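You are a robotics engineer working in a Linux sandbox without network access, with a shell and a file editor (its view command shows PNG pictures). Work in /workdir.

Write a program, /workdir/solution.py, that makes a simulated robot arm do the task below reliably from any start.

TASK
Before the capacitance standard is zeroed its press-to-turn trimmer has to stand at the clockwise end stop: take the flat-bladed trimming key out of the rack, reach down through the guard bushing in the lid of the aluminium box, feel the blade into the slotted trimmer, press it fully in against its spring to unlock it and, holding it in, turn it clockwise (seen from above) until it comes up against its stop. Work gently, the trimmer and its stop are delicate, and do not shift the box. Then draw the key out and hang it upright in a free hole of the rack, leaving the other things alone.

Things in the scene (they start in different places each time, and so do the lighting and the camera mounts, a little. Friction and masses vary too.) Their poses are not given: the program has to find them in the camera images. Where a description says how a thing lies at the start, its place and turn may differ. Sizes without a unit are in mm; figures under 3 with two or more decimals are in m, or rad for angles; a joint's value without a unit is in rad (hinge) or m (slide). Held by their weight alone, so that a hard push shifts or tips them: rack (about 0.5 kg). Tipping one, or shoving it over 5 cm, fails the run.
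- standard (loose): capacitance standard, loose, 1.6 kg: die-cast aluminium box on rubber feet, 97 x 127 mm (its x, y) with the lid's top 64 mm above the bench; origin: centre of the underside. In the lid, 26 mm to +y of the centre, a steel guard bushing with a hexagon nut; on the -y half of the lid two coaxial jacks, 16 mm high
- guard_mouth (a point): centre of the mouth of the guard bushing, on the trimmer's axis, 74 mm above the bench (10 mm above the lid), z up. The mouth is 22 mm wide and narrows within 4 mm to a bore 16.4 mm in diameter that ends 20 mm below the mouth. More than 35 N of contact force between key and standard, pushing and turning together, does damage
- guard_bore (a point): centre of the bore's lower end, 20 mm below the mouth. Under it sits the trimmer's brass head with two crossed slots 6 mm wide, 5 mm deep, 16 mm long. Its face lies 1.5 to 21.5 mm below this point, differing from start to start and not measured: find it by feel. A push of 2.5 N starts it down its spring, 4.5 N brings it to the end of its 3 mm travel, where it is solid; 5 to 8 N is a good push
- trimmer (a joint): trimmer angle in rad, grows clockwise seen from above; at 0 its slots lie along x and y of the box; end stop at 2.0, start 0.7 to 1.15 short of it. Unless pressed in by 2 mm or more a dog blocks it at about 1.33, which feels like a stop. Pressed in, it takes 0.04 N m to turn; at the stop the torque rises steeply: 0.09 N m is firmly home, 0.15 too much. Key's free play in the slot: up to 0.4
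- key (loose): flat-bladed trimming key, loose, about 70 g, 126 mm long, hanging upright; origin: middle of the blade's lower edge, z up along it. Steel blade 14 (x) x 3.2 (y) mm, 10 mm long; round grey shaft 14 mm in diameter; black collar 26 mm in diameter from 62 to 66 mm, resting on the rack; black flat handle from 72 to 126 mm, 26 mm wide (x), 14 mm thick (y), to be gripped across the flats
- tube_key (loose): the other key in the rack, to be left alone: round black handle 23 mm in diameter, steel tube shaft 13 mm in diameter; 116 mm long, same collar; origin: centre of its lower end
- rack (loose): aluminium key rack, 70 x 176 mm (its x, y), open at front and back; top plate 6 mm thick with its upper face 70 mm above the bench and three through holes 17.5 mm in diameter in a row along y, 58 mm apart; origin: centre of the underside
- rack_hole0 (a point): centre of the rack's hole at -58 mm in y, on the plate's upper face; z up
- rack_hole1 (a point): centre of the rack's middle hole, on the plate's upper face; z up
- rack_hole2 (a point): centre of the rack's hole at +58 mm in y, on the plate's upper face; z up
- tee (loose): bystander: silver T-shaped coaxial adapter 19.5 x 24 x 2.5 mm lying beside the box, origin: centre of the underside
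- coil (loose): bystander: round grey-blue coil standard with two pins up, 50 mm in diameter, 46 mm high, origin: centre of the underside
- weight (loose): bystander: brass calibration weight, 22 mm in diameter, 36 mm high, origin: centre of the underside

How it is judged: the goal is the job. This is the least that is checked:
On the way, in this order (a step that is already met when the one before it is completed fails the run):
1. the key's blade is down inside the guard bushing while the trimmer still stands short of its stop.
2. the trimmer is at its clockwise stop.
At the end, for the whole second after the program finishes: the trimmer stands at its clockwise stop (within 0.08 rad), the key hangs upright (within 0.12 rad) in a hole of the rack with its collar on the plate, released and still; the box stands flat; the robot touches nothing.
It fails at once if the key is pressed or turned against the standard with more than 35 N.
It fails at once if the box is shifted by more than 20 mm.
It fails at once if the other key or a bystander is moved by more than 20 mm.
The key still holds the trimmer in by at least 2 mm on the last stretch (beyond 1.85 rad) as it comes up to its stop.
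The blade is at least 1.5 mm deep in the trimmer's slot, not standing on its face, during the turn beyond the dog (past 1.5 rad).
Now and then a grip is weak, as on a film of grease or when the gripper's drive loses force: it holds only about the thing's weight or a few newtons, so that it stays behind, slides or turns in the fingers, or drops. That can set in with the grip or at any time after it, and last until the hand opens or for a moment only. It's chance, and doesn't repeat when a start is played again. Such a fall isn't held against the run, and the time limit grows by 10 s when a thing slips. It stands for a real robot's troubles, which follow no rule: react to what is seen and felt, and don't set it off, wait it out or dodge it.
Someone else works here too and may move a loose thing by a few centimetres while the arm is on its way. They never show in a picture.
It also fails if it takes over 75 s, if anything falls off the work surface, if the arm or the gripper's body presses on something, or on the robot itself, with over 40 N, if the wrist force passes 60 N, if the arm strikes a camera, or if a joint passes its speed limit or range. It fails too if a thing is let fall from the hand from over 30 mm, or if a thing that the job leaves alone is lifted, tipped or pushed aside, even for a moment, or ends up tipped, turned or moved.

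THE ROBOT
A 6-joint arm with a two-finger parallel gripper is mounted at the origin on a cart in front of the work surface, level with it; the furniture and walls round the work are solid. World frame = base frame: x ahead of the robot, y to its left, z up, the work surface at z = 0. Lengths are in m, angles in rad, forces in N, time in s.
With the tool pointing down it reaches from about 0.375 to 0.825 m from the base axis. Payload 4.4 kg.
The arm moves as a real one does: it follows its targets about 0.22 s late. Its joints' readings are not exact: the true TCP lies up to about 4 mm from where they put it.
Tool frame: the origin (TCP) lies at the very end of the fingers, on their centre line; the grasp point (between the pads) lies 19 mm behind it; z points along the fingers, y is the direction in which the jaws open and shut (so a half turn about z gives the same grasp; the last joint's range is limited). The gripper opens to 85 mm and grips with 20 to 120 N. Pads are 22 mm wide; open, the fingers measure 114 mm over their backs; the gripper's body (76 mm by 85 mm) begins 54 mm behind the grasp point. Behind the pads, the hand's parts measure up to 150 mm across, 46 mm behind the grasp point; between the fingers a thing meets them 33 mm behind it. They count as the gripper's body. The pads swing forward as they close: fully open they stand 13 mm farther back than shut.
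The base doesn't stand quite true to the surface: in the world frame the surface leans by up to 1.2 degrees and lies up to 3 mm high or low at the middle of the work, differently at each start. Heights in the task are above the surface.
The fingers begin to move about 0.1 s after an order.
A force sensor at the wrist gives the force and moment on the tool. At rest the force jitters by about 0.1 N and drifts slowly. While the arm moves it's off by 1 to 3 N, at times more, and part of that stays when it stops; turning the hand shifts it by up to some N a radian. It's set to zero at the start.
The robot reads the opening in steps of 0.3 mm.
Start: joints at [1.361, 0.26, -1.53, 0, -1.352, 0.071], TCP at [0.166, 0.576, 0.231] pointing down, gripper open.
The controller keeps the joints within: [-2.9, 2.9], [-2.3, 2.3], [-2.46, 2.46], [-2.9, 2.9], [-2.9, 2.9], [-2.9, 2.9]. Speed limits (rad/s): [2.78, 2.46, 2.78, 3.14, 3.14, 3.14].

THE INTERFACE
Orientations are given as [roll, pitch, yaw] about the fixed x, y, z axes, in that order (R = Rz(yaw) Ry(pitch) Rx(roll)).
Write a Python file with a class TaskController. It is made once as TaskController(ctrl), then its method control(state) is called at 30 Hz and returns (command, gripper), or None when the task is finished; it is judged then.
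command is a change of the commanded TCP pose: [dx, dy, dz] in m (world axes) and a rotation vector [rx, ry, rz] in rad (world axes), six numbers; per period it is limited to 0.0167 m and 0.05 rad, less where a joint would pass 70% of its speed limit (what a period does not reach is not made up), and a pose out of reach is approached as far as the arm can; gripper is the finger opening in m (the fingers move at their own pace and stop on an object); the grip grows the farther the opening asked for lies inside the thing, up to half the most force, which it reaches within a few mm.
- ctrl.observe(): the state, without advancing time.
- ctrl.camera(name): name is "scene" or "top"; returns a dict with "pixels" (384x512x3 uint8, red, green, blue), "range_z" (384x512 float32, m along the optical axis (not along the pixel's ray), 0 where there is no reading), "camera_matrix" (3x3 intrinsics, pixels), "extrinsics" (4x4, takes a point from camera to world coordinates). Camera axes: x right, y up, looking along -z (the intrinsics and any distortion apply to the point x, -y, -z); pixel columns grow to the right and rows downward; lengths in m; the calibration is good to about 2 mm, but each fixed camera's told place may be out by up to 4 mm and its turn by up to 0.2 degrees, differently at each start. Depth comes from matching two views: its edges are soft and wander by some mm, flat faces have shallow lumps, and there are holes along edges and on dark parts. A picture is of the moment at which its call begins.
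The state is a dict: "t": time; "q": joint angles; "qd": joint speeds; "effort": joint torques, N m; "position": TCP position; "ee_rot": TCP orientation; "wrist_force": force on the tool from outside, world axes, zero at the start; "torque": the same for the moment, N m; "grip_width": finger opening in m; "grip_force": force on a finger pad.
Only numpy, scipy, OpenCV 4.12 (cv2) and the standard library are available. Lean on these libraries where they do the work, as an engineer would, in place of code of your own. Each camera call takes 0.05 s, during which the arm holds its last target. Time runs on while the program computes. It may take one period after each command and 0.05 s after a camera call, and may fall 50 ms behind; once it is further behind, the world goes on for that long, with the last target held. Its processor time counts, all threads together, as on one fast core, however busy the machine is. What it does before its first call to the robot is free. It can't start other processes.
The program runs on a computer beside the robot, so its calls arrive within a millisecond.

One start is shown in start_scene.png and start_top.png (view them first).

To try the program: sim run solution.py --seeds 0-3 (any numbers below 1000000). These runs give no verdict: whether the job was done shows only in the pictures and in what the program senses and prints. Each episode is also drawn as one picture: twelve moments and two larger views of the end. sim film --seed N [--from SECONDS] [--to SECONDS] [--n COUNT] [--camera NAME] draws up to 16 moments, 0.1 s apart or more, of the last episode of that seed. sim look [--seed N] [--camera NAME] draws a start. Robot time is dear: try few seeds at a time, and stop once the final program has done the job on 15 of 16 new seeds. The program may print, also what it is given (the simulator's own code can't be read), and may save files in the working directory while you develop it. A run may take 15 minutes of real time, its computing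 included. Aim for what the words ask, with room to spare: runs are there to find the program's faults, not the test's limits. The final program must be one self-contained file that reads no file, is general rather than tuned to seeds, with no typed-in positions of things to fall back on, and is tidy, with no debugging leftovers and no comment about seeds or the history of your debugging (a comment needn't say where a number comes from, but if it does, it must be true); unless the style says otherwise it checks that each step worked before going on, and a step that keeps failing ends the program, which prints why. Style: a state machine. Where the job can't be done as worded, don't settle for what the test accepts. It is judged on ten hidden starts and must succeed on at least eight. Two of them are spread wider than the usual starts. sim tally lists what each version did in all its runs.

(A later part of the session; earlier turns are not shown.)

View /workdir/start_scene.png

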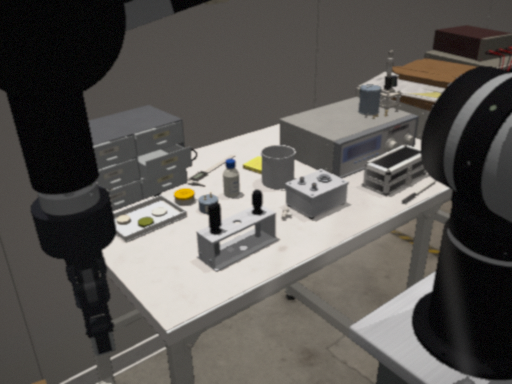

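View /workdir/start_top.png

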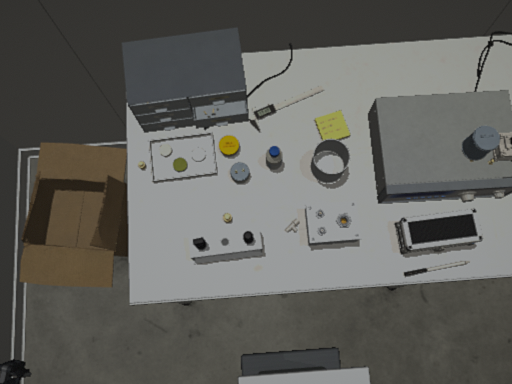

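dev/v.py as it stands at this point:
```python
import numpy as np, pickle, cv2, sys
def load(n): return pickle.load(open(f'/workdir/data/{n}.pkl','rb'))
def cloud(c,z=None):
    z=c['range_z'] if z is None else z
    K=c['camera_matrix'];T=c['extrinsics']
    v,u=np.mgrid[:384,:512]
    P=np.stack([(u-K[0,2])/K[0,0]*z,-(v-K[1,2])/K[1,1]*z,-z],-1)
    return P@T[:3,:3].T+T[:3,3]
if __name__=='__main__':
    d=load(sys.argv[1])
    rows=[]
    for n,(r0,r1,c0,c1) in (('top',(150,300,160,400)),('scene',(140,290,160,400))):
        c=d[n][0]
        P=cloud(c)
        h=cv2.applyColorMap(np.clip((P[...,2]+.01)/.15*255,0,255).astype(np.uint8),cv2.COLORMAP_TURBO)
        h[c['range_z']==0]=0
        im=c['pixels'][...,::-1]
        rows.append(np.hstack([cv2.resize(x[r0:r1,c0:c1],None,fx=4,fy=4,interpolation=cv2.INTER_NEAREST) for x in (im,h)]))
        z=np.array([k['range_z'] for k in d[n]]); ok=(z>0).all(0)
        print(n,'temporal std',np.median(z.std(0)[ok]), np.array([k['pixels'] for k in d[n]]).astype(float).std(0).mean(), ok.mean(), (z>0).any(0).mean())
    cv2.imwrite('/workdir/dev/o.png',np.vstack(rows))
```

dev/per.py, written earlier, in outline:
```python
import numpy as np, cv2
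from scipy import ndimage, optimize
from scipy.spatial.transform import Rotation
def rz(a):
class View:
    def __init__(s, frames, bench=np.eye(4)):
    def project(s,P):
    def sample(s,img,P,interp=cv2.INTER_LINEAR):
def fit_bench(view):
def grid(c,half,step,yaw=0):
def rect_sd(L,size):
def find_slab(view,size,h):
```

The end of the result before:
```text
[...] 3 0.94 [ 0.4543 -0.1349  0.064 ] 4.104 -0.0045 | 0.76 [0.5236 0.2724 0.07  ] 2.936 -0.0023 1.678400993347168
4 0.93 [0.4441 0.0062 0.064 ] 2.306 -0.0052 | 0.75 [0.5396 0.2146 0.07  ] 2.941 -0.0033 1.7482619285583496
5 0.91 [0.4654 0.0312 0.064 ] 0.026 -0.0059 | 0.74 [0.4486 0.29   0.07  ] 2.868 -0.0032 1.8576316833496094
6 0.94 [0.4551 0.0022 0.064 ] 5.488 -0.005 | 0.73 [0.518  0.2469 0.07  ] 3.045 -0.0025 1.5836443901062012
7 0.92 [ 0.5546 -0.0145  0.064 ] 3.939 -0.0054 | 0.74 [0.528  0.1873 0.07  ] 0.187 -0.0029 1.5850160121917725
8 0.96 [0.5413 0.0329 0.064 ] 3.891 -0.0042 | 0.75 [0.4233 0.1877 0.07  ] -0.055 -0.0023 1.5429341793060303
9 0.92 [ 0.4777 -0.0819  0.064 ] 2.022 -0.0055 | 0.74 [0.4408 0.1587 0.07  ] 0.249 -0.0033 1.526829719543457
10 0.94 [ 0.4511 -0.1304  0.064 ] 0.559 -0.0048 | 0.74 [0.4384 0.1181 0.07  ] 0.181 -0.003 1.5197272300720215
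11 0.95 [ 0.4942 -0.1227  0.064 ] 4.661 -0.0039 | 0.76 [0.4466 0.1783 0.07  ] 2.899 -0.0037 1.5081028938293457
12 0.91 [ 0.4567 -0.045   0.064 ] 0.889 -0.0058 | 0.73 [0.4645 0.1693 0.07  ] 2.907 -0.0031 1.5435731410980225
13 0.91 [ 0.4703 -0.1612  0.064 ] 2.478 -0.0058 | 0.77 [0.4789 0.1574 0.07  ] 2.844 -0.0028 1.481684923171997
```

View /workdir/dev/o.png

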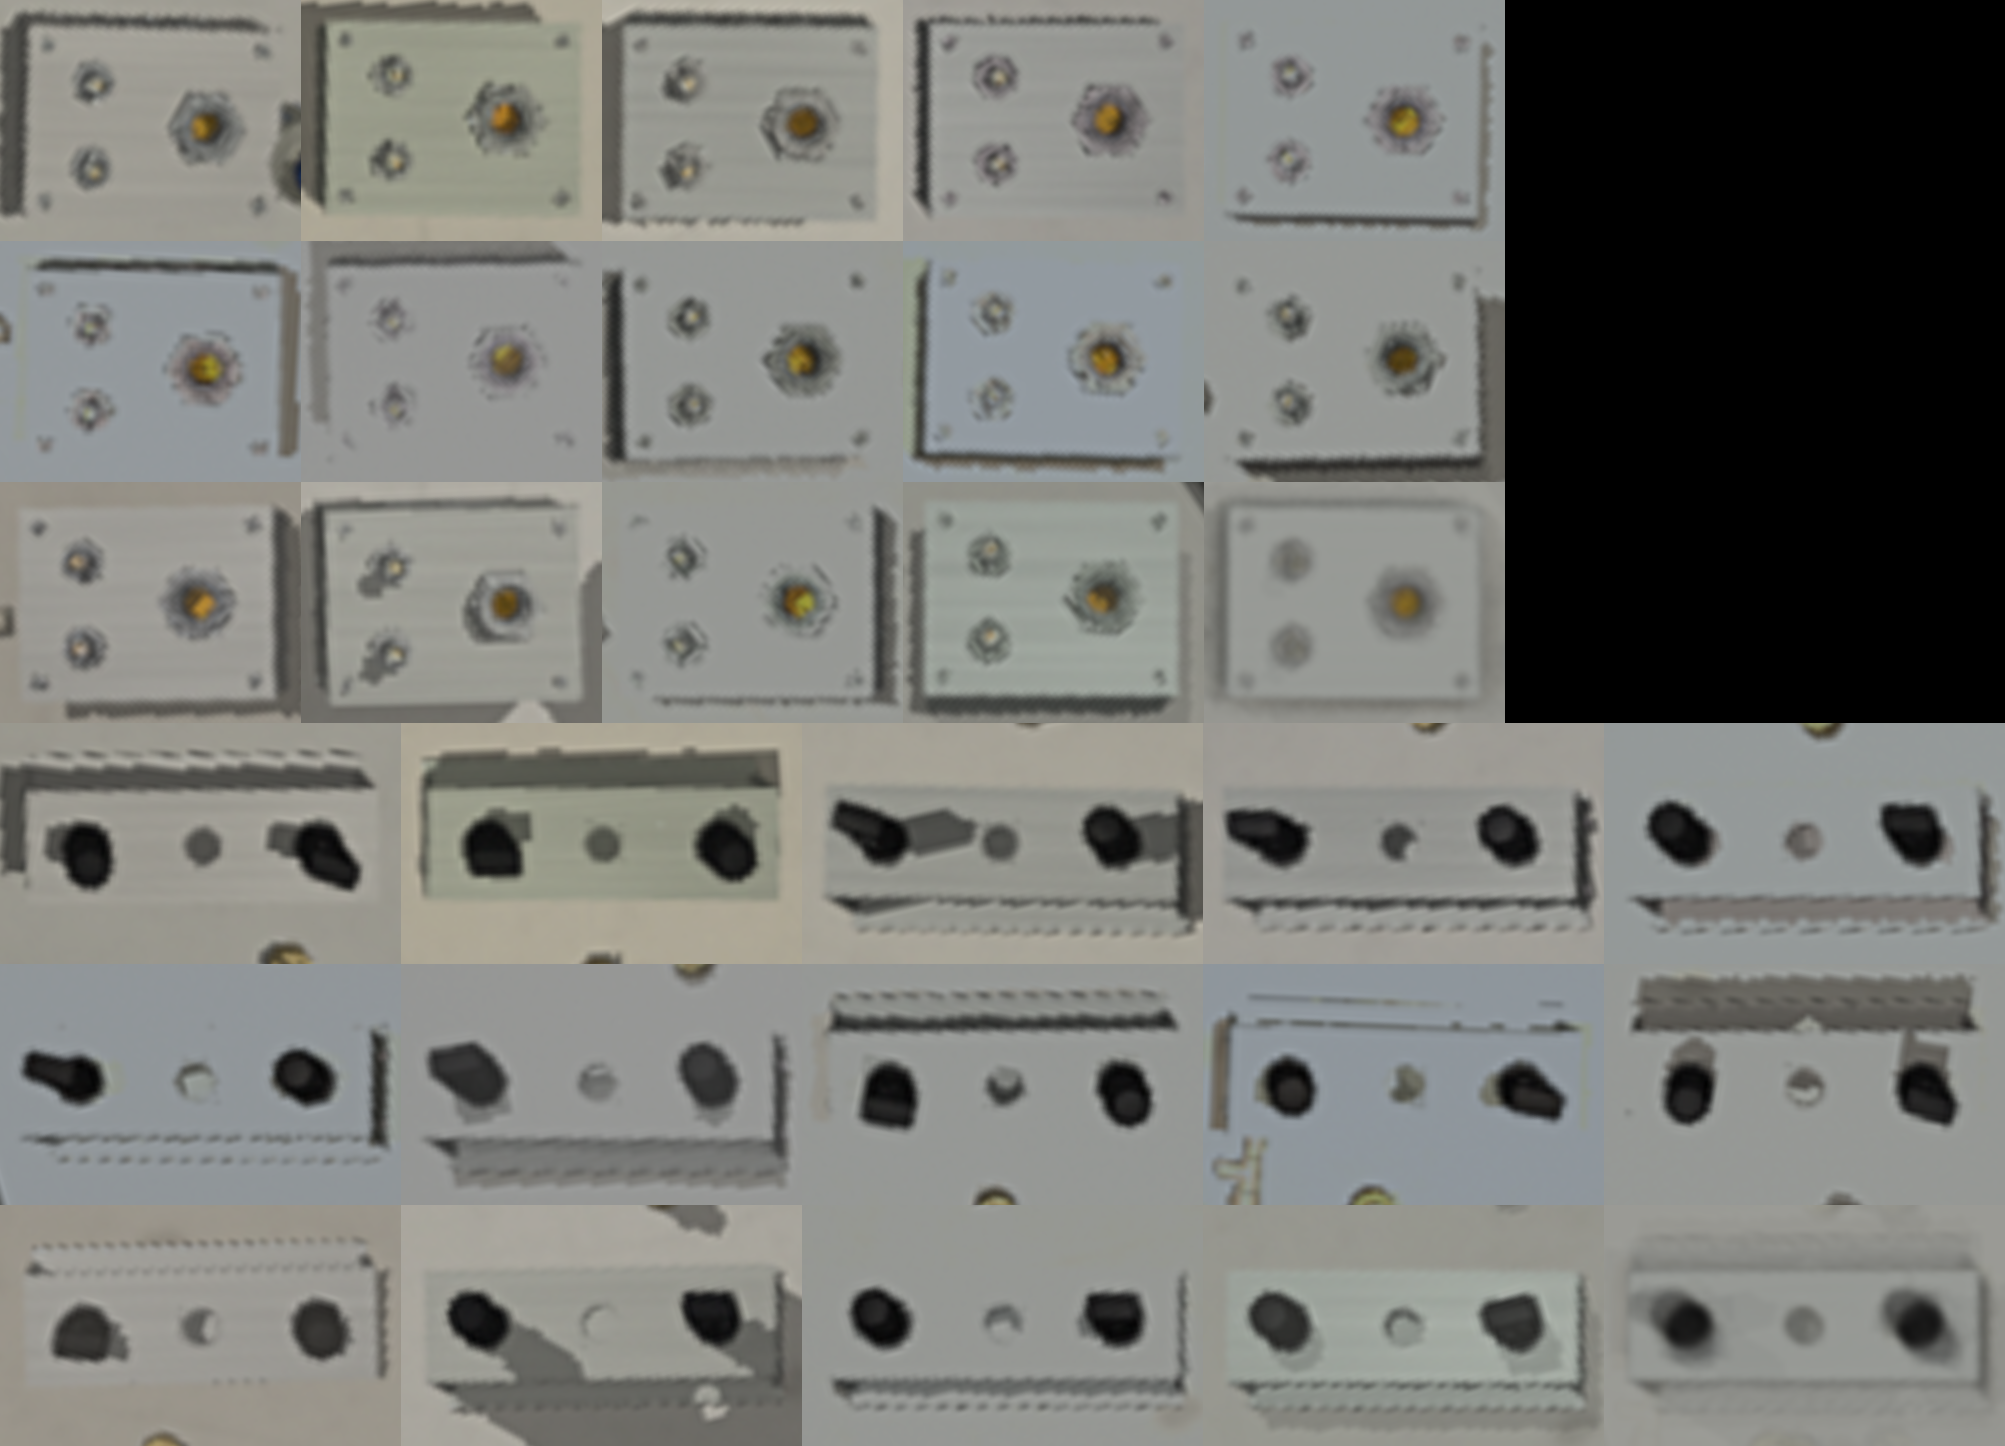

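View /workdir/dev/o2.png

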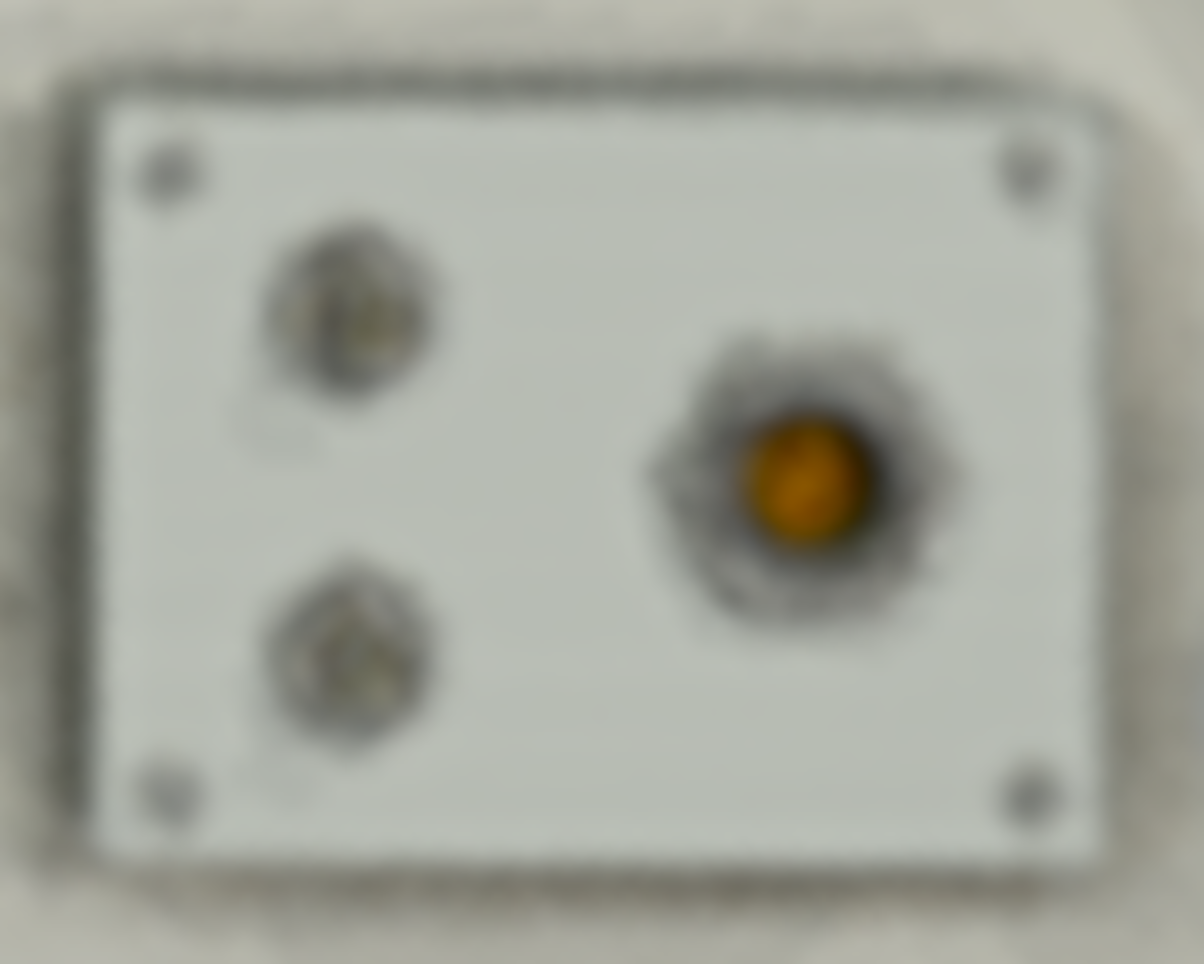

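```bash
cd /workdir/dev; cat >> per.py <<'E'

def ring(r,*zs,n=20):
    a=np.arange(n)*2*np.pi/n
    return np.vstack([np.c_[r*np.cos(a),r*np.sin(a),np.full(n,z)] for z in zs])
def block(w,t,z0,z1):
    return np.array([[x*w/2,y*t/2,z] for x in(-1,1) for y in(-1,1) for z in(z0,z1)])
COLLAR=ring(.013,0,.004); NECK=ring(.007,.004,.012)
FLAT=[COLLAR,NECK,block(.026,.014,.010,.064)]
TUBE=[COLLAR,NECK,np.vstack([ring(.006,.010,.054),ring(.0115,.018,.046)])]
def outline_distance(view,parts,R,o,px):
    d=[]
    for p in parts:
        uv=view.project(p@R.T+o)
        hull=uv[cv2.convexHull(uv.astype(np.float32),returnPoints=False)[:,0]]
        e=np.roll(hull,-1,0)-hull; n=np.c_[e[:,1],-e[:,0]]/(np.hypot(*e.T)[:,None]+1e-12)
        d.append((px@n.T-(hull*n).sum(1)).max(1))
    return np.min(d,0)
def blackness(view,centre,half,rim):
    u,v=np.round(view.project(centre)).astype(int)
    sl=np.s_[max(v-half,0):v+half+1,max(u-half,0):u+half+1]
    g=view.rgb[sl].max(-1); lo,hi=np.percentile(g,[3,85])
    core=g<lo+.22*(hi-lo); black=np.median(g[core])
    zone=ndimage.binary_dilation(core,iterations=rim)
    back=g[tuple(ndimage.distance_transform_edt(zone,return_distances=False,return_indices=True))]
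    a=np.where(zone,np.clip((back-g)/np.maximum(back-black,10),0,1),0)
    a[ndimage.binary_erosion(core)]=1
    vv,uu=np.mgrid[sl]
    return np.c_[uu.ravel(),vv.ravel()].astype(float),a.ravel()
E
cat > t2.py <<'E'
from v import load
from per import *
import time
from scipy.special import expit
ims=[]
for i in range(14):
    d=load(f's{i}'); B=fit_bench(View(d['top'])); v=View(d['top'],B); sv=View(d['scene'],B)
    sc,c,a,g=find_slab(v,(.097,.127),.064)
    yel=(v.rgb[...,0]-v.rgb[...,2])/(v.rgb[...,0]+v.rgb[...,2]+20)
    best=[]
    for aa in (a,a+np.pi):
        L,G=grid(c+rz(aa)@[0,.026,-.002],(.014,.014),.001); y=v.sample(yel,G); y=y-np.median(y)
        w=np.clip(y/y.max()-.3,0,.4); best.append((y.max(),aa,(G*w[...,None]).sum((0,1))/w.sum()))
    ym,a,br=max(best,key=lambda b:b[0])
    c1=br-rz(a)@[0,.026,0]; c1[2]=.064
    dark=cv2.GaussianBlur(cv2.morphologyEx(v.grey,cv2.MORPH_BLACKHAT,np.ones((5,5))),(0,0),.8)
    S=np.array([[x*.039,y*.0537,.0005] for x in(-1,1) for y in(-1,1)])
    def cost(p):
        uv=v.project(S@rz(a+p[2]*.02).T+c1+[p[0]*1e-3,p[1]*1e-3,0]); return -ndimage.map_coordinates(dark,uv.T[::-1],order=3).sum()
    r=optimize.minimize(cost,[0,0,0],method='Nelder-Mead',options=dict(initial_simplex=np.vstack([np.zeros(3),np.eye(3)]),xatol=.02,fatol=.1))
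    a2=a+r.x[2]*.02; g2=c1+[r.x[0]*1e-3,r.x[1]*1e-3,0]+rz(a2)@[0,.026,0]
    print(i,'yel %.2f'%ym,'depth-screw',((c+rz(a)@[0,.026,0]-g2)[:2]*1e3).round(1),'brass-screw',((br-g2)[:2]*1e3).round(1),'dyaw %.3f'%(a2-a),round(r.fun))
    s2,c2,a2,_=find_slab(v,(.056,.176),.070)
    row=[];O=[]
    for k in(-1,1):
        h=c2+rz(a2)@[0,.058*k,0]
        obs=[(v,*blackness(v,h+[0,0,.03],16,1),.35),(sv,*blackness(sv,h+[0,0,.03],26,2),.55)]
        out=[]
        for nm,parts,yaws in(('flat',FLAT,(0,.8,1.6,2.4)),('tube',TUBE,(0,))):
            def poses(p): return h+[p[0],p[1],0], h+p[3]*sv.T[:3,0]+p[4]*sv.T[:3,1]
            def res(p):
                return np.concatenate([expit(-outline_distance(w,parts,rz(p[2]),o,px)/b)-al for (w,px,al,b),o in zip(obs,poses(p))])
            r=min((optimize.least_squares(res,[0,0,y,0,0],x_scale=[.001,.001,.1,.001,.001],diff_step=None,ftol=1e-3) for y in yaws),key=lambda r:r.cost)
            out.append((r.cost,nm,r.x,res(r.x)))
        out.sort(key=lambda o:o[0]); o=out[0]; O.append(h+[*o[2][:2],0])
        print('    ',o[1],'%.1f vs %.1f'%(o[0],out[1][0]),(o[2][[0,1,3,4]]*1e3).round(1),'yaw rel %.2f'%((o[2][2]-a2)%np.pi), 'scene-top',((o[2][3:]-np.r_[o[2][:2],0]@sv.T[:3,:2])*1e3).round(1))
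        n=33*33
        row+=[cv2.resize(x,(132,132),interpolation=0) for x in(obs[0][2].reshape(33,33),o[3][:n].reshape(33,33)+.5,obs[1][2].reshape(53,53),o[3][n:].reshape(53,53)+.5)]
    print('     sep %.1f'%(np.linalg.norm(O[0]-O[1])*1e3))
    ims.append(np.hstack(row))
cv2.imwrite('o.png',np.clip(np.hstack([np.vstack(ims[:7]),np.vstack(ims[7:])])*255,0,255).astype(np.uint8))
E
python3 t2.py
```

View /workdir/dev/o.png

```text
0 yel 0.50 depth-screw [-3.   2.2] brass-screw [-0.1 -0.2] dyaw -0.022 -114
     tube 10.0 vs 35.7 [ 1.9  1.1  4.4 -3.9] yaw rel 3.01 scene-top [ 6.5 -4.2]
     flat 8.7 vs 30.5 [ 0.8  0.8  4.3 -4.5] yaw rel 0.99 scene-top [ 5.4 -4.6]
     sep 115.8
1 yel 0.52 depth-screw [-1.2 -0.4] brass-screw [0.1 0.4] dyaw -0.007 -107
     flat 8.6 vs 17.6 [ 0.6  2.  -0.8  0.8] yaw rel 2.04 scene-top [1.2 1.1]
     tube 4.2 vs 31.0 [ 0.5  1.7 -0.1  1.8] yaw rel 0.00 scene-top [1.6 2.1]
     sep 115.8
2 yel 0.48 depth-screw [-0.9  2.9] brass-screw [0.3 1.5] dyaw -0.010 -94
     flat 11.7 vs 21.9 [ 1.4 -0.1 -0.6 -6.2] yaw rel 1.34 scene-top [ 0.2 -6.8]
     tube 7.1 vs 35.2 [-0.2  0.7  0.  -6. ] yaw rel 0.19 scene-top [ 0.5 -5.7]
     sep 115.6
3 yel 0.50 depth-screw [-1.9  1. ] brass-screw [-0.1  0.3] dyaw 0.009 -113
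     flat 13.9 vs 25.4 [ 1.   2.2 -7.3 -0.9] yaw rel 1.36 scene-top [-5.  -0.7]
     tube 11.5 vs 37.4 [ 1.4  2.5 -6.8  0.8] yaw rel 0.05 scene-top [-3.9  0.9]
     sep 115.6
4 yel 0.53 depth-screw [-0.9 -0.4] brass-screw [-0.3  0.6] dyaw -0.011 -100
     tube 5.5 vs 32.1 [ 1.4  0.1 -3.2  4.7] yaw rel 0.05 scene-top [-2.3  4.2]
     flat 21.1 vs 31.7 [ 1.5  0.1 -3.8  4.1] yaw rel 1.16 scene-top [-2.8  3.5]
     sep 116.0
5 yel 0.52 depth-screw [-3.7 -1.2] brass-screw [0.3 0.3] dyaw -0.007 -86
     flat 501.3 vs 517.3 [ -2.5  13.8 -29.6 -30. ] yaw rel 0.81 scene-top [-20.1 -25.3]
     flat 439.0 vs 477.0 [ -0.2  -0.8  11.7 -24.8] yaw rel 0.99 scene-top [ 11. -25.]
     sep 101.3
6 yel 0.32 depth-screw [-0.7 -1.2] brass-screw [0.1 0.4] dyaw 0.015 -47
     flat 11.9 vs 24.8 [ 1.3  1.6 -5.5  0. ] yaw rel 2.22 scene-top [-3.4  0.1]
     tube 13.0 vs 35.9 [ 1.1  2.  -5.6  0.9] yaw rel 0.18 scene-top [-3.4  1.1]
     sep 115.7
7 yel 0.50 depth-screw [ 0.5 -0.8] brass-screw [0.3 0.7] dyaw 0.019 -119
     flat 31.1 vs 58.4 [ 1.5  1.9  0.8 -3.3] yaw rel 1.45 scene-top [ 3.2 -3.3]
     tube 6.2 vs 30.6 [ 0.7  1.8  0.6 -2.4] yaw rel 2.96 scene-top [ 2.4 -2.1]
     sep 116.0
8 yel 0.57 depth-screw [-1.3 -0.1] brass-screw [-0.2  0.3] dyaw -0.025 -79
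     tube 2.7 vs 29.2 [-0.6  0.5 -3.   4.8] yaw rel 0.23 scene-top [-2.9  5.2]
     flat 17.1 vs 31.8 [ 1.2  0.5 -4.5  5. ] yaw rel 1.06 scene-top [-3.4  4.7]
     sep 116.1
9 yel 0.50 depth-screw [-1.3 -0.3] brass-screw [ 1.1 -0.3] dyaw 0.011 -113
     tube 4.6 vs 28.8 [ 1.1  1.1  2.6 -6.4] yaw rel 0.44 scene-top [ 4.2 -6.4]
     flat 11.8 vs 19.2 [ 1.7  0.8  2.7 -7.2] yaw rel 1.74 scene-top [ 4.4 -7.6]
     sep 115.6
10 yel 0.49 depth-screw [-1.9  0.8] brass-screw [-0.3  0.2] dyaw 0.014 -147
     flat 5.7 vs 20.4 [ 2.3  1.1 -1.3  0.6] yaw rel 1.71 scene-top [ 0.9 -0. ]
     tube 1.9 vs 26.9 [-0.2  1.   0.6  0.2] yaw rel 2.93 scene-top [1.3 0.6]
     sep 116.4
11 yel 0.49 depth-screw [-0.3  2. ] brass-screw [1.1 0.8] dyaw 0.011 -75
     tube 4.3 vs 31.4 [-0.   0.3 -2.6 -1. ] yaw rel 0.15 scene-top [-2.4 -0.9]
     flat 9.6 vs 17.3 [ 2.1 -0.3 -4.1 -0.6] yaw rel 1.14 scene-top [-3.1 -1.5]
     sep 116.0
12 yel 0.51 depth-screw [-1.6  2.7] brass-screw [0.7 0.3] dyaw -0.006 -69
     tube 5.0 vs 30.9 [ 0.9 -0.1  3.2  3.1] yaw rel 0.13 scene-top [3.7 2.8]
     flat 21.1 vs 21.8 [ 1.7 -0.2  2.9  1.9] yaw rel 2.16 scene-top [3.9 1.2]
     sep 115.9
13 yel 0.39 depth-screw [-1.9  0.5] brass-screw [0.6 1.4] dyaw -0.004 -111
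     tube 3.4 vs 27.2 [-0.2  0.7  1.5 -3.2] yaw rel 0.20 scene-top [ 1.9 -2.9]
     flat 9.4 vs 19.4 [-0.3  1.6  2.2 -4.9] yaw rel 2.23 scene-top [ 3.2 -4.4]
     sep 115.2
```

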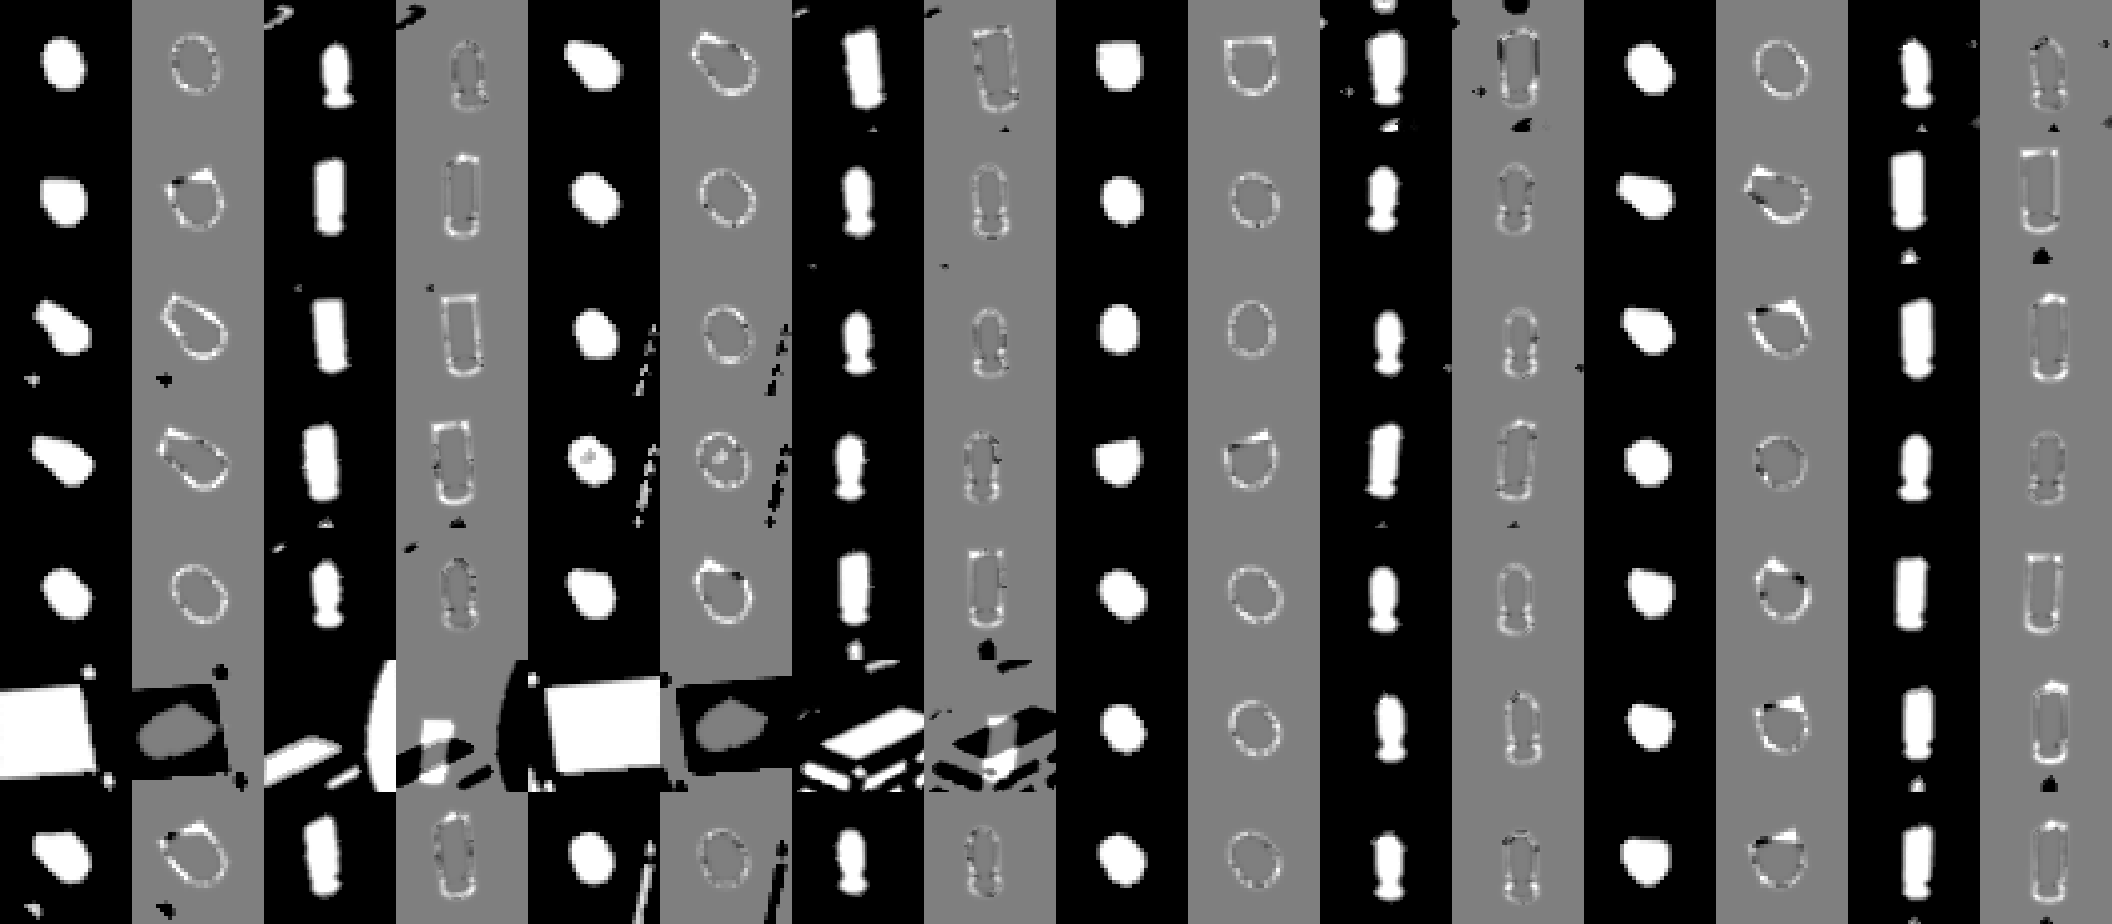

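```bash
cd /workdir/dev; cat > t3.py <<'E'
from v import load
from per import *
from scipy.special import expit
import per
def rounded(w,t,r,z):
    a=(np.arange(16)+.5)*np.pi/8; return np.c_[np.sign(np.cos(a))*(w/2-r)+r*np.cos(a),np.sign(np.sin(a))*(t/2-r)+r*np.sin(a),np.full(16,z)]
def flat(s):
    r,rt,z0,nk=s[:4]*1e-3
    return [COLLAR,ring(nk,.004,.012),np.vstack([rounded(.026,.014,r,z0+rt),rounded(.026,.014,r,.064-rt),rounded(.026-2*rt,.014-2*rt,max(r-rt,1e-4),.064),rounded(.026-2*rt,.014-2*rt,max(r-rt,1e-4),z0)])]
D=[]
for i in range(14):
    if i in(5,7):continue
    d=load(f's{i}'); B=fit_bench(View(d['top'])); v=View(d['top'],B); sv=View(d['scene'],B)
    s2,c2,a2,_=find_slab(v,(.056,.176),.070)
    hs=[c2+rz(a2)@[0,.058*k,0] for k in(-1,1)]
    obss=[[(v,*blackness(v,h+[0,0,.03],12,1)),(sv,*blackness(sv,h+[0,0,.03],22,2))] for h in hs]
    k=np.argmax([o[1][2].sum() for o in obss]); D.append((i,hs[k],a2,obss[k],sv))
def res(p,s,h,obs,sv):
    P=flat(s)
    return np.concatenate([expit(-(outline_distance(w,P,rz(p[2]),o,px)+g)/b)-al for (w,px,al),o,g,b in zip(obs,(h+[p[0],p[1],0], h+p[3]*sv.T[:3,0]+p[4]*sv.T[:3,1]),s[4:6],s[6:8])])
s=np.array([3,1,10,7,.2,.2,.3,.5])
for it in range(3):
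    X=[];txt=''
    for i,h,a,obs,sv in D:
        rs=sorted((optimize.least_squares(res,[0,0,y,0,0],args=(s,h,obs,sv),x_scale=[.001,.001,.1,.001,.001],ftol=1e-3) for y in np.arange(6)*np.pi/6),key=lambda r:r.cost)
        X.append(rs[0].x); txt+=f'{i} '+' '.join('%.2f:%.1f'%((r.x[2]-a)%np.pi,r.cost) for r in rs)+'\n'
    r=optimize.least_squares(lambda s:np.concatenate([res(x,s,d[1],d[3],d[4]) for x,d in zip(X,D)]),s,diff_step=1e-3,loss='soft_l1',f_scale=.2); s=r.x; print(s.round(2),r.cost)
print(txt)
cv2.imwrite('o.png',np.clip(np.vstack([np.hstack([cv2.resize(f(res(x,s,d[1],d[3],d[4]))+.5,(160,160),interpolation=0) for x,d in zip(X,D)]) for f in(lambda r:r[:625].reshape(25,25),lambda r:r[625:].reshape(45,45))])*255,0,255).astype(np.uint8))
E
time python3 t3.py
```

View /workdir/dev/o.png

```text
[ 2.5   1.71 10.08 11.19  0.38  0.51  0.27  0.5 ] 23.482460212436813
[ 3.03  2.12 10.   11.31  0.35  0.49  0.27  0.51] 21.10110476430063
[ 3.22  2.38  9.69 11.25  0.34  0.47  0.27  0.51] 20.759122771404876
0 1.21:2.6 1.21:2.6 1.21:2.6 1.21:2.6 0.92:6.5 0.92:6.5
1 1.61:1.1 1.59:1.1 1.58:1.1 1.58:1.1 1.58:1.1 1.58:1.1
2 1.27:2.4 1.27:2.4 1.27:2.4 1.27:2.4 1.27:2.4 1.27:2.4
3 1.59:2.8 1.59:2.8 1.59:2.8 1.59:2.8 1.59:2.8 1.59:2.8
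4 1.56:6.0 1.56:6.0 1.53:6.0 1.53:6.0 1.53:6.0 1.53:6.0
6 1.78:2.3 1.78:2.3 1.78:2.3 1.78:2.3 0.62:18.4 0.62:18.4
8 1.38:2.3 1.38:2.3 1.38:2.3 1.38:2.3 1.38:2.3 1.38:2.3
9 1.26:1.2 1.26:1.2 1.26:1.2 1.26:1.2 1.27:1.2 1.26:1.2
10 1.41:1.7 1.41:1.7 1.41:1.7 1.41:1.7 1.41:1.7 1.41:1.7
11 1.56:1.0 1.56:1.0 1.56:1.0 1.56:1.0 1.56:1.0 1.56:1.0
12 1.62:3.5 1.62:3.5 1.62:3.5 1.62:3.5 1.62:3.5 1.62:3.5
13 1.81:2.2 1.81:2.2 1.81:2.2 1.81:2.2 1.81:2.2 1.81:2.2


real	1m5.719s
user	1m14.405s
sys	0m1.709s
```

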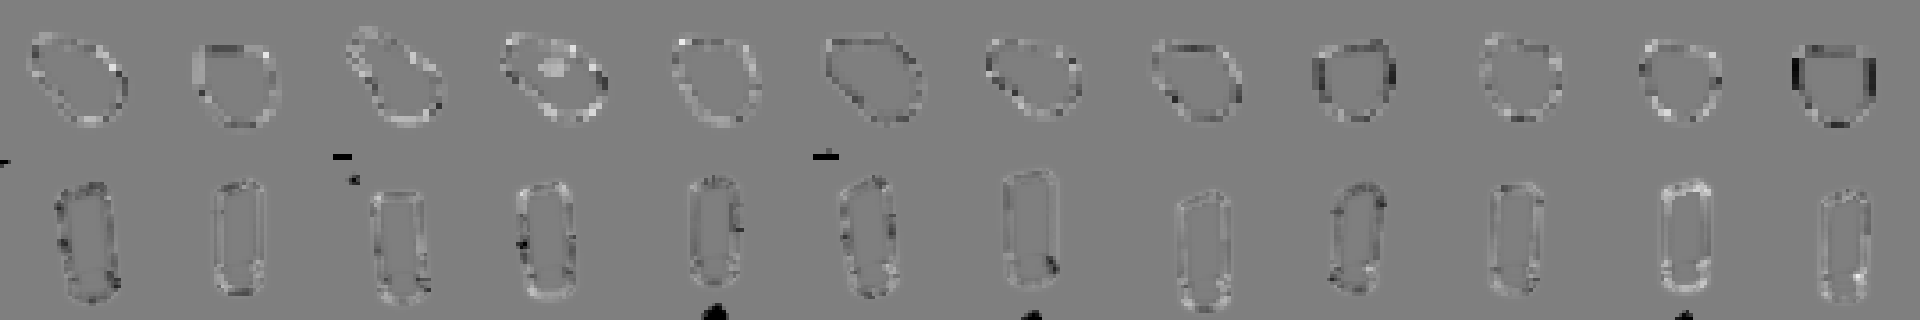

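```bash
cd /workdir/dev; mkdir -p logs; cat > e1_tail.py <<'E'

import pickle
from scipy.special import expit
def bevel(w,t,z0,z1,r): return np.vstack([block(w,t-2*r,z0+r,z1-r),block(w-2*r,t,z0+r,z1-r),block(w-2*r,t-2*r,z0,z1)])
FLAT=[COLLAR,ring(.011,.004,.012),bevel(.026,.014,.010,.064,.0018)]
def perceive(v,sv):
    sc,c,a,g=find_slab(v,(.097,.127),.064)
    yel=(v.rgb[...,0]-v.rgb[...,2])/(v.rgb[...,0]+v.rgb[...,2]+20)
    best=[]
    for aa in (a,a+np.pi):
        L,G=grid(c+rz(aa)@[0,.026,-.002],(.014,.014),.001); y=v.sample(yel,G); y=y-np.median(y)
        w=np.clip(y/y.max()-.3,0,.4); best.append((y.max(),aa,(G*w[...,None]).sum((0,1))/w.sum()))
    ym,a,br=max(best,key=lambda b:b[0])
    s2,c2,a2,_=find_slab(v,(.056,.176),.070)
    hs=[c2+rz(a2)@[0,.058*k,0] for k in(-1,1)]
    obss=[[(v,*blackness(v,h+[0,0,.03],12,1)),(sv,*blackness(sv,h+[0,0,.03],22,2))] for h in hs]
    k=np.argmax([o[1][2].sum() for o in obss]); h=hs[k]
    def res(p):
        return np.concatenate([expit(-(outline_distance(w,FLAT,rz(p[2]),o,px)+g)/b)-al for (w,px,al),o,g,b in zip(obss[k],(h+[p[0],p[1],0], h+p[3]*sv.T[:3,0]+p[4]*sv.T[:3,1]),(.35,.47),(.27,.5))])
    x=optimize.least_squares(res,[0,0,a2%np.pi+1.57,0,0],x_scale=[.001,.001,.1,.001,.001],ftol=1e-3).x
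    return br,a,h+[x[0],x[1],0],x[2]%np.pi,x
class TaskController:
    def __init__(s,c): s.c=c; s.g=s.run(); s.log=[]; s.pics=[]; s.w=.04; s.ph=''
    def control(s,st):
        s.st=st
        try: next(s.g)
        except StopIteration:
            pickle.dump(dict(log=s.log,pics=s.pics,B=s.B,info=s.info),open('/workdir/dev/logs/e1_%d.pkl'%(abs(s.B[2,3])*1e7),'wb')); print('e1_%d'%(abs(s.B[2,3])*1e7)); return None
        P=s.B[:3,:3]@s.p+s.B[:3,3]; R=Rotation.from_matrix(s.B[:3,:3]@rz(s.yaw)@np.diag([1,-1,-1]))
        d=np.clip(P-s.P,-.016,.016); r=(R*s.R.inv()).as_rotvec(); r*=min(1,.045/(np.linalg.norm(r)+1e-12))
        s.P=s.P+d; s.R=Rotation.from_rotvec(r)*s.R
        Rb=s.B[:3,:3].T; M=Rb@Rotation.from_euler('xyz',st['ee_rot']).as_matrix()
        s.log.append(dict(st,ph=s.ph,cmd=np.r_[s.p,s.yaw],act=np.r_[Rb@(st['position']-s.B[:3,3]),np.arctan2(M[1,0],M[0,0])]))
        return np.r_[d,r],s.w
    def move(s,p,yaw=None,T=1):
        p0,y0=s.p.copy(),s.yaw; yaw=y0 if yaw is None else yaw; n=int(T*30)
        for i in range(1,n+1):
            u=i/n; u=u**3*(10-15*u+6*u*u); s.p=p0+(np.array(p)-p0)*u; s.yaw=y0+(yaw-y0)*u; yield
    def wait(s,T):
        for i in range(int(T*30)): yield
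    def pic(s,top=False):
        s.pics.append(dict(ph=s.ph,act=s.log[-1]['act'],scene=s.c.camera('scene'),top=s.c.camera('top') if top else None))
    def push(s,d,v,F,dist):
        f0=np.mean([l['wrist_force'] for l in s.log[-5:]],0); d=np.array(d,float)
        for i in range(int(dist/v*30)):
            if np.linalg.norm(s.st['wrist_force']-f0)>F: return
            s.p=s.p+d*v/30; yield
    def run(s):
        top=[s.c.camera('top') for _ in range(3)]; sc=[s.c.camera('scene')]
        s.B=fit_bench(View(top)); br,a,k,ky,x=perceive(View(top,s.B),View(sc,s.B)); s.info=dict(br=br,a=a,k=k,ky=ky,x=x,top=top,sc=sc)
        print(br,a,k,ky,s.c.observe()['t'])
        s.P=s.st['position'].copy(); s.R=Rotation.from_euler('xyz',s.st['ee_rot']); s.p=s.B[:3,:3].T@(s.P-s.B[:3,3]); s.yaw=s.st['ee_rot'][2]
        s.ph='app'; yield from s.move([k[0],k[1],.16],ky,2.2); yield from s.wait(.6); s.pic(True)
        s.ph='down'; yield from s.move([k[0],k[1],.096],T=1); yield from s.wait(.6); s.pic()
        s.ph='close'; s.w=0; yield from s.wait(1.2); s.pic(True)
        s.ph='lift'; yield from s.move([k[0],k[1],.096+.09],T=1.5); yield from s.wait(.6); s.pic()
        y=a-1.075; y=ky+(y-ky+np.pi/4)%(np.pi/2)-np.pi/4
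        s.ph='carry'; yield from s.move([br[0],br[1],.088+.092],y-1.3,T=2); yield from s.wait(.6); s.pic(True)
        s.ph='dry'; yield from s.move(s.p,y-.65,T=1); yield from s.wait(.6); s.pic()
        yield from s.move(s.p,y,T=1); yield from s.wait(.8); s.pic()
        s.ph='ins'; yield from s.push([0,0,-1],.012,2,.07); yield from s.wait(.8); s.pic(); print('tip',s.p[2]-.088)
        s.ph='press'; yield from s.push([0,0,-1],.002,5,.006); yield from s.wait(.8)
        s.ph='back'; yield from s.move(s.p+[0,0,.012],T=.7); yield from s.wait(.6)
        if s.p[2]-.088<.062:
          c=s.p.copy()
          for d in([1,0,0],[-1,0,0],[0,1,0],[0,-1,0]):
            s.ph='lat'; yield from s.push(d,.003,2,.004); yield from s.wait(.4); yield from s.move(c,T=.3); yield from s.wait(.4)
        s.ph='out'; yield from s.move([s.p[0],s.p[1],.096+.09],T=1); yield from s.move([k[0],k[1],.096+.075],ky,T=2); yield from s.wait(.6); s.pic(True)
        s.ph='hang'; yield from s.push([0,0,-1],.02,2,.08); yield from s.wait(.6); print('z',s.p[2]); s.pic()
E
cat per.py e1_tail.py > e1.py; cd ..; sim run dev/e1.py --seeds 0-2; ls pics dev/logs
```

```text
seed 0: stopped at 37.20 s: the force at the wrist passed 60 N (37.2 s, 0.82 s of it while the program computed)
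  peaks (forces smoothed over 0.04 s; joint_speed as a share of its limit): {'wrist_N': 60.02, 'joint_speed': 0.34}
  printed:
    [0.63214371 0.01980401 0.062     ] 5.23308317953386 [0.51832993 0.2744919  0.07      ] 1.321347189904591 1.025
    tip 0.03799999999999845
seed 1: stopped at 36.24 s: the force at the wrist passed 60 N (36.24 s, 0.78 s of it while the program computed)
  peaks (forces smoothed over 0.04 s; joint_speed as a share of its limit): {'wrist_N': 63.09, 'joint_speed': 0.34}
  printed:
    [0.5362604  0.01157492 0.062     ] 4.559952995365974 [0.48291133 0.16137516 0.07      ] 1.5699618331851983 0.975
    tip 0.044799999999998646
seed 2: stopped at 29.26 s: the force at the wrist passed 60 N (29.26 s, 0.73 s of it while the program computed)
  peaks (forces smoothed over 0.04 s; joint_speed as a share of its limit): {'wrist_N': 61.94, 'joint_speed': 0.34}
  printed:
    [0.52119729 0.02002613 0.062     ] 5.758683357149927 [0.55620043 0.28259275 0.07      ] 1.0124177706268611 0.9333
    tip 0.06199999999999914
seed 0 drawn, picture: /workdir/pics/film_17_0.png
seed 1 drawn, picture: /workdir/pics/film_17_1.png
seed 2 drawn, picture: /workdir/pics/film_17_2.png
3 run
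dev/logs:

pics:
film_17_0.png
film_17_1.png
film_17_2.png
```

View /workdir/pics/film_17_0.png

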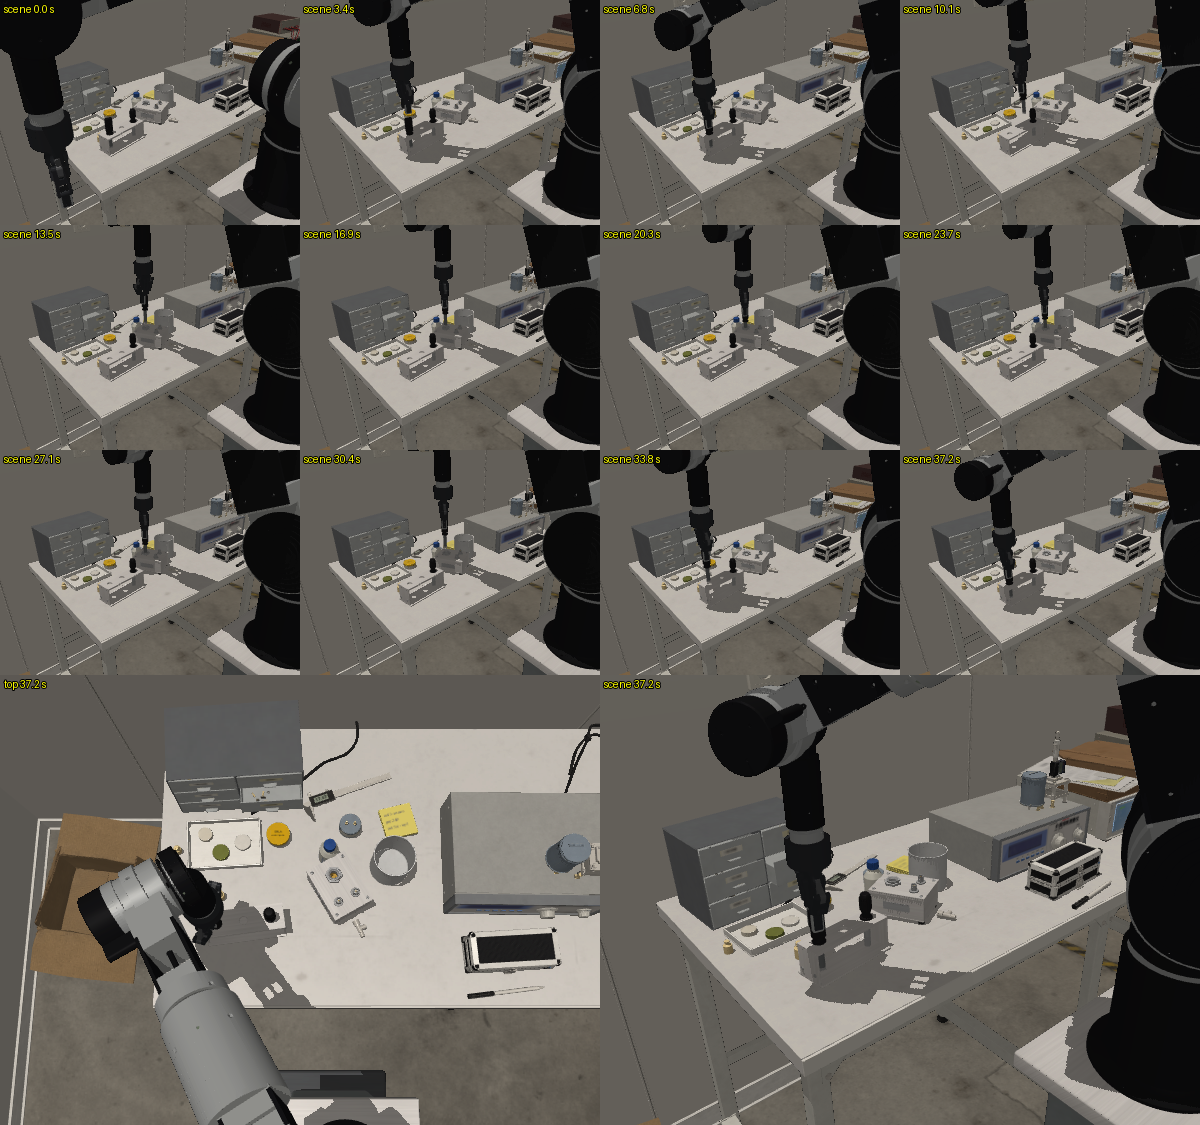

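```bash
cd /workdir/dev; python3 - <<'E'
s=open('e1_tail.py').read()
i=s.index("        s.ph='ins'")
s=s[:i]+'''        F0=np.mean([l['wrist_force'] for l in s.log[-8:]],0);T0=np.mean([l['torque'] for l in s.log[-8:]],0)
        s.ph='ins'; yield from s.push([0,0,-1],.008,2,.07); s.p=s.log[-1]['act'][:3].copy(); yield from s.wait(.8); s.pic(); print('tip',s.p[2]-.088)
        if s.p[2]-.088<.058:
          s.ph='press'; yield from s.push([0,0,-1],.002,4.5,.008); s.p[2]=s.log[-1]['act'][2]-.0003; yield from s.wait(.8)
          s.ph='turn'
          for i in range(150):
            f=s.st['wrist_force']-F0; t=s.st['torque']-T0
            if abs(t[2])>.09: break
            s.p[2]+=np.clip((f[2]-6)*.0004,-.002,.002)/30; s.yaw-=.35/30; yield
          s.yaw=s.log[-1]['act'][3]; yield from s.wait(.7)
          s.ph='back'; yield from s.move(s.p,s.yaw+.15,T=.5); yield from s.move(s.p+[0,0,.012],T=.7); yield from s.wait(.6)
          c=s.p.copy()
          for d in([1,0,0],[-1,0,0],[0,1,0],[0,-1,0]):
            s.ph='lat'; yield from s.push(d,.003,2,.004); yield from s.wait(.3); yield from s.move(c,T=.3); yield from s.wait(.4)
        s.ph='out'; yield from s.move([s.p[0],s.p[1],.096+.09],T=1); yield from s.move([k[0],k[1],.096+.075],ky,T=2); yield from s.wait(.6); s.pic(True)
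'''
s=s.replace("s.ph='app'; yield","s.ph='app'; yield")
open('e1_tail.py','w').write(s)
E
cat > plot.py <<'E'
import numpy as np, cv2, pickle, sys
def plot(L,series,t0=0,t1=1e9,out='o.png',W=1800,H=190):
    L=[l for l in L if t0<=l['t']<=t1]; t=np.array([l['t'] for l in L]); ims=[]
    X=(60+(t-t[0])/(t[-1]-t[0])*(W-70))
    for name,f,*lim in series:
        y=np.array([f(l) for l in L],float).reshape(len(L),-1); lo,hi=lim if lim else (np.nanmin(y),np.nanmax(y)+1e-9)
        im=np.full((H,W,3),255,np.uint8); Y=lambda v:H-8-(np.clip(v,lo,hi)-lo)/(hi-lo)*(H-25)
        for v in np.linspace(lo,hi,5):
            cv2.line(im,(60,int(Y(v))),(W,int(Y(v))),(220,)*3); cv2.putText(im,'%.4g'%v,(0,int(Y(v))+4),0,.4,(0,0,0))
        for k in range(int(t[0])+1,int(t[-1])+1):
            x=int(np.interp(k,t,X)); cv2.line(im,(x,15),(x,H),(235,)*3); cv2.putText(im,str(k),(x,H-1),0,.35,(90,)*3)
        for i in range(1,len(L)):
            if L[i]['ph']!=L[i-1]['ph']: cv2.line(im,(int(X[i]),0),(int(X[i]),H),(200,150,200)); cv2.putText(im,L[i]['ph'],(int(X[i])+2,24),0,.4,(150,0,150))
        for j in range(y.shape[1]): cv2.polylines(im,[np.c_[X,Y(y[:,j])].astype(np.int32)],False,[(0,0,220),(0,150,0),(220,0,0),(0,0,0)][j],1,cv2.LINE_AA)
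        cv2.putText(im,name,(62,11),0,.45,(0,0,0)); ims.append(im)
    cv2.imwrite(out,np.vstack(ims))
E
cat per.py e1_tail.py > e1.py; cd ..; sim run dev/e1.py --seeds 0-2; ls dev/logs
```

```text
seed 0: ran (44.13 s, 0.68 s of it while the program computed)
  peaks (forces smoothed over 0.04 s; joint_speed as a share of its limit): {'wrist_N': 23.64, 'joint_speed': 0.34}
  printed:
    [0.63214371 0.01980401 0.062     ] 5.23308317953386 [0.51832993 0.2744919  0.07      ] 1.321347189904591 0.875
    tip 0.041682727204094466
    e1_30945
seed 1: ran (39.39 s, 0.71 s of it while the program computed)
  peaks (forces smoothed over 0.04 s; joint_speed as a share of its limit): {'wrist_N': 21.89, 'joint_speed': 0.34}
  printed:
    [0.5362604  0.01157492 0.062     ] 4.559952995365974 [0.48291133 0.16137516 0.07      ] 1.5699618331851983 0.9083
    tip 0.048352487220406
    e1_70834
seed 2: ran (24.2 s, 0.52 s of it while the program computed)
  peaks (forces smoothed over 0.04 s; joint_speed as a share of its limit): {'wrist_N': 6.51, 'joint_speed': 0.34}
  printed:
    [0.52119729 0.02002613 0.062     ] 5.758683357149927 [0.55620043 0.28259275 0.07      ] 1.0124177706268611 0.625
    tip 0.06709405851057301
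    e1_53554
seed 0 drawn, picture: /workdir/pics/film_20_0.png
seed 1 drawn, picture: /workdir/pics/film_20_1.png
seed 2 drawn, picture: /workdir/pics/film_20_2.png
3 run
e1_30945.pkl
e1_53554.pkl
e1_70834.pkl
```

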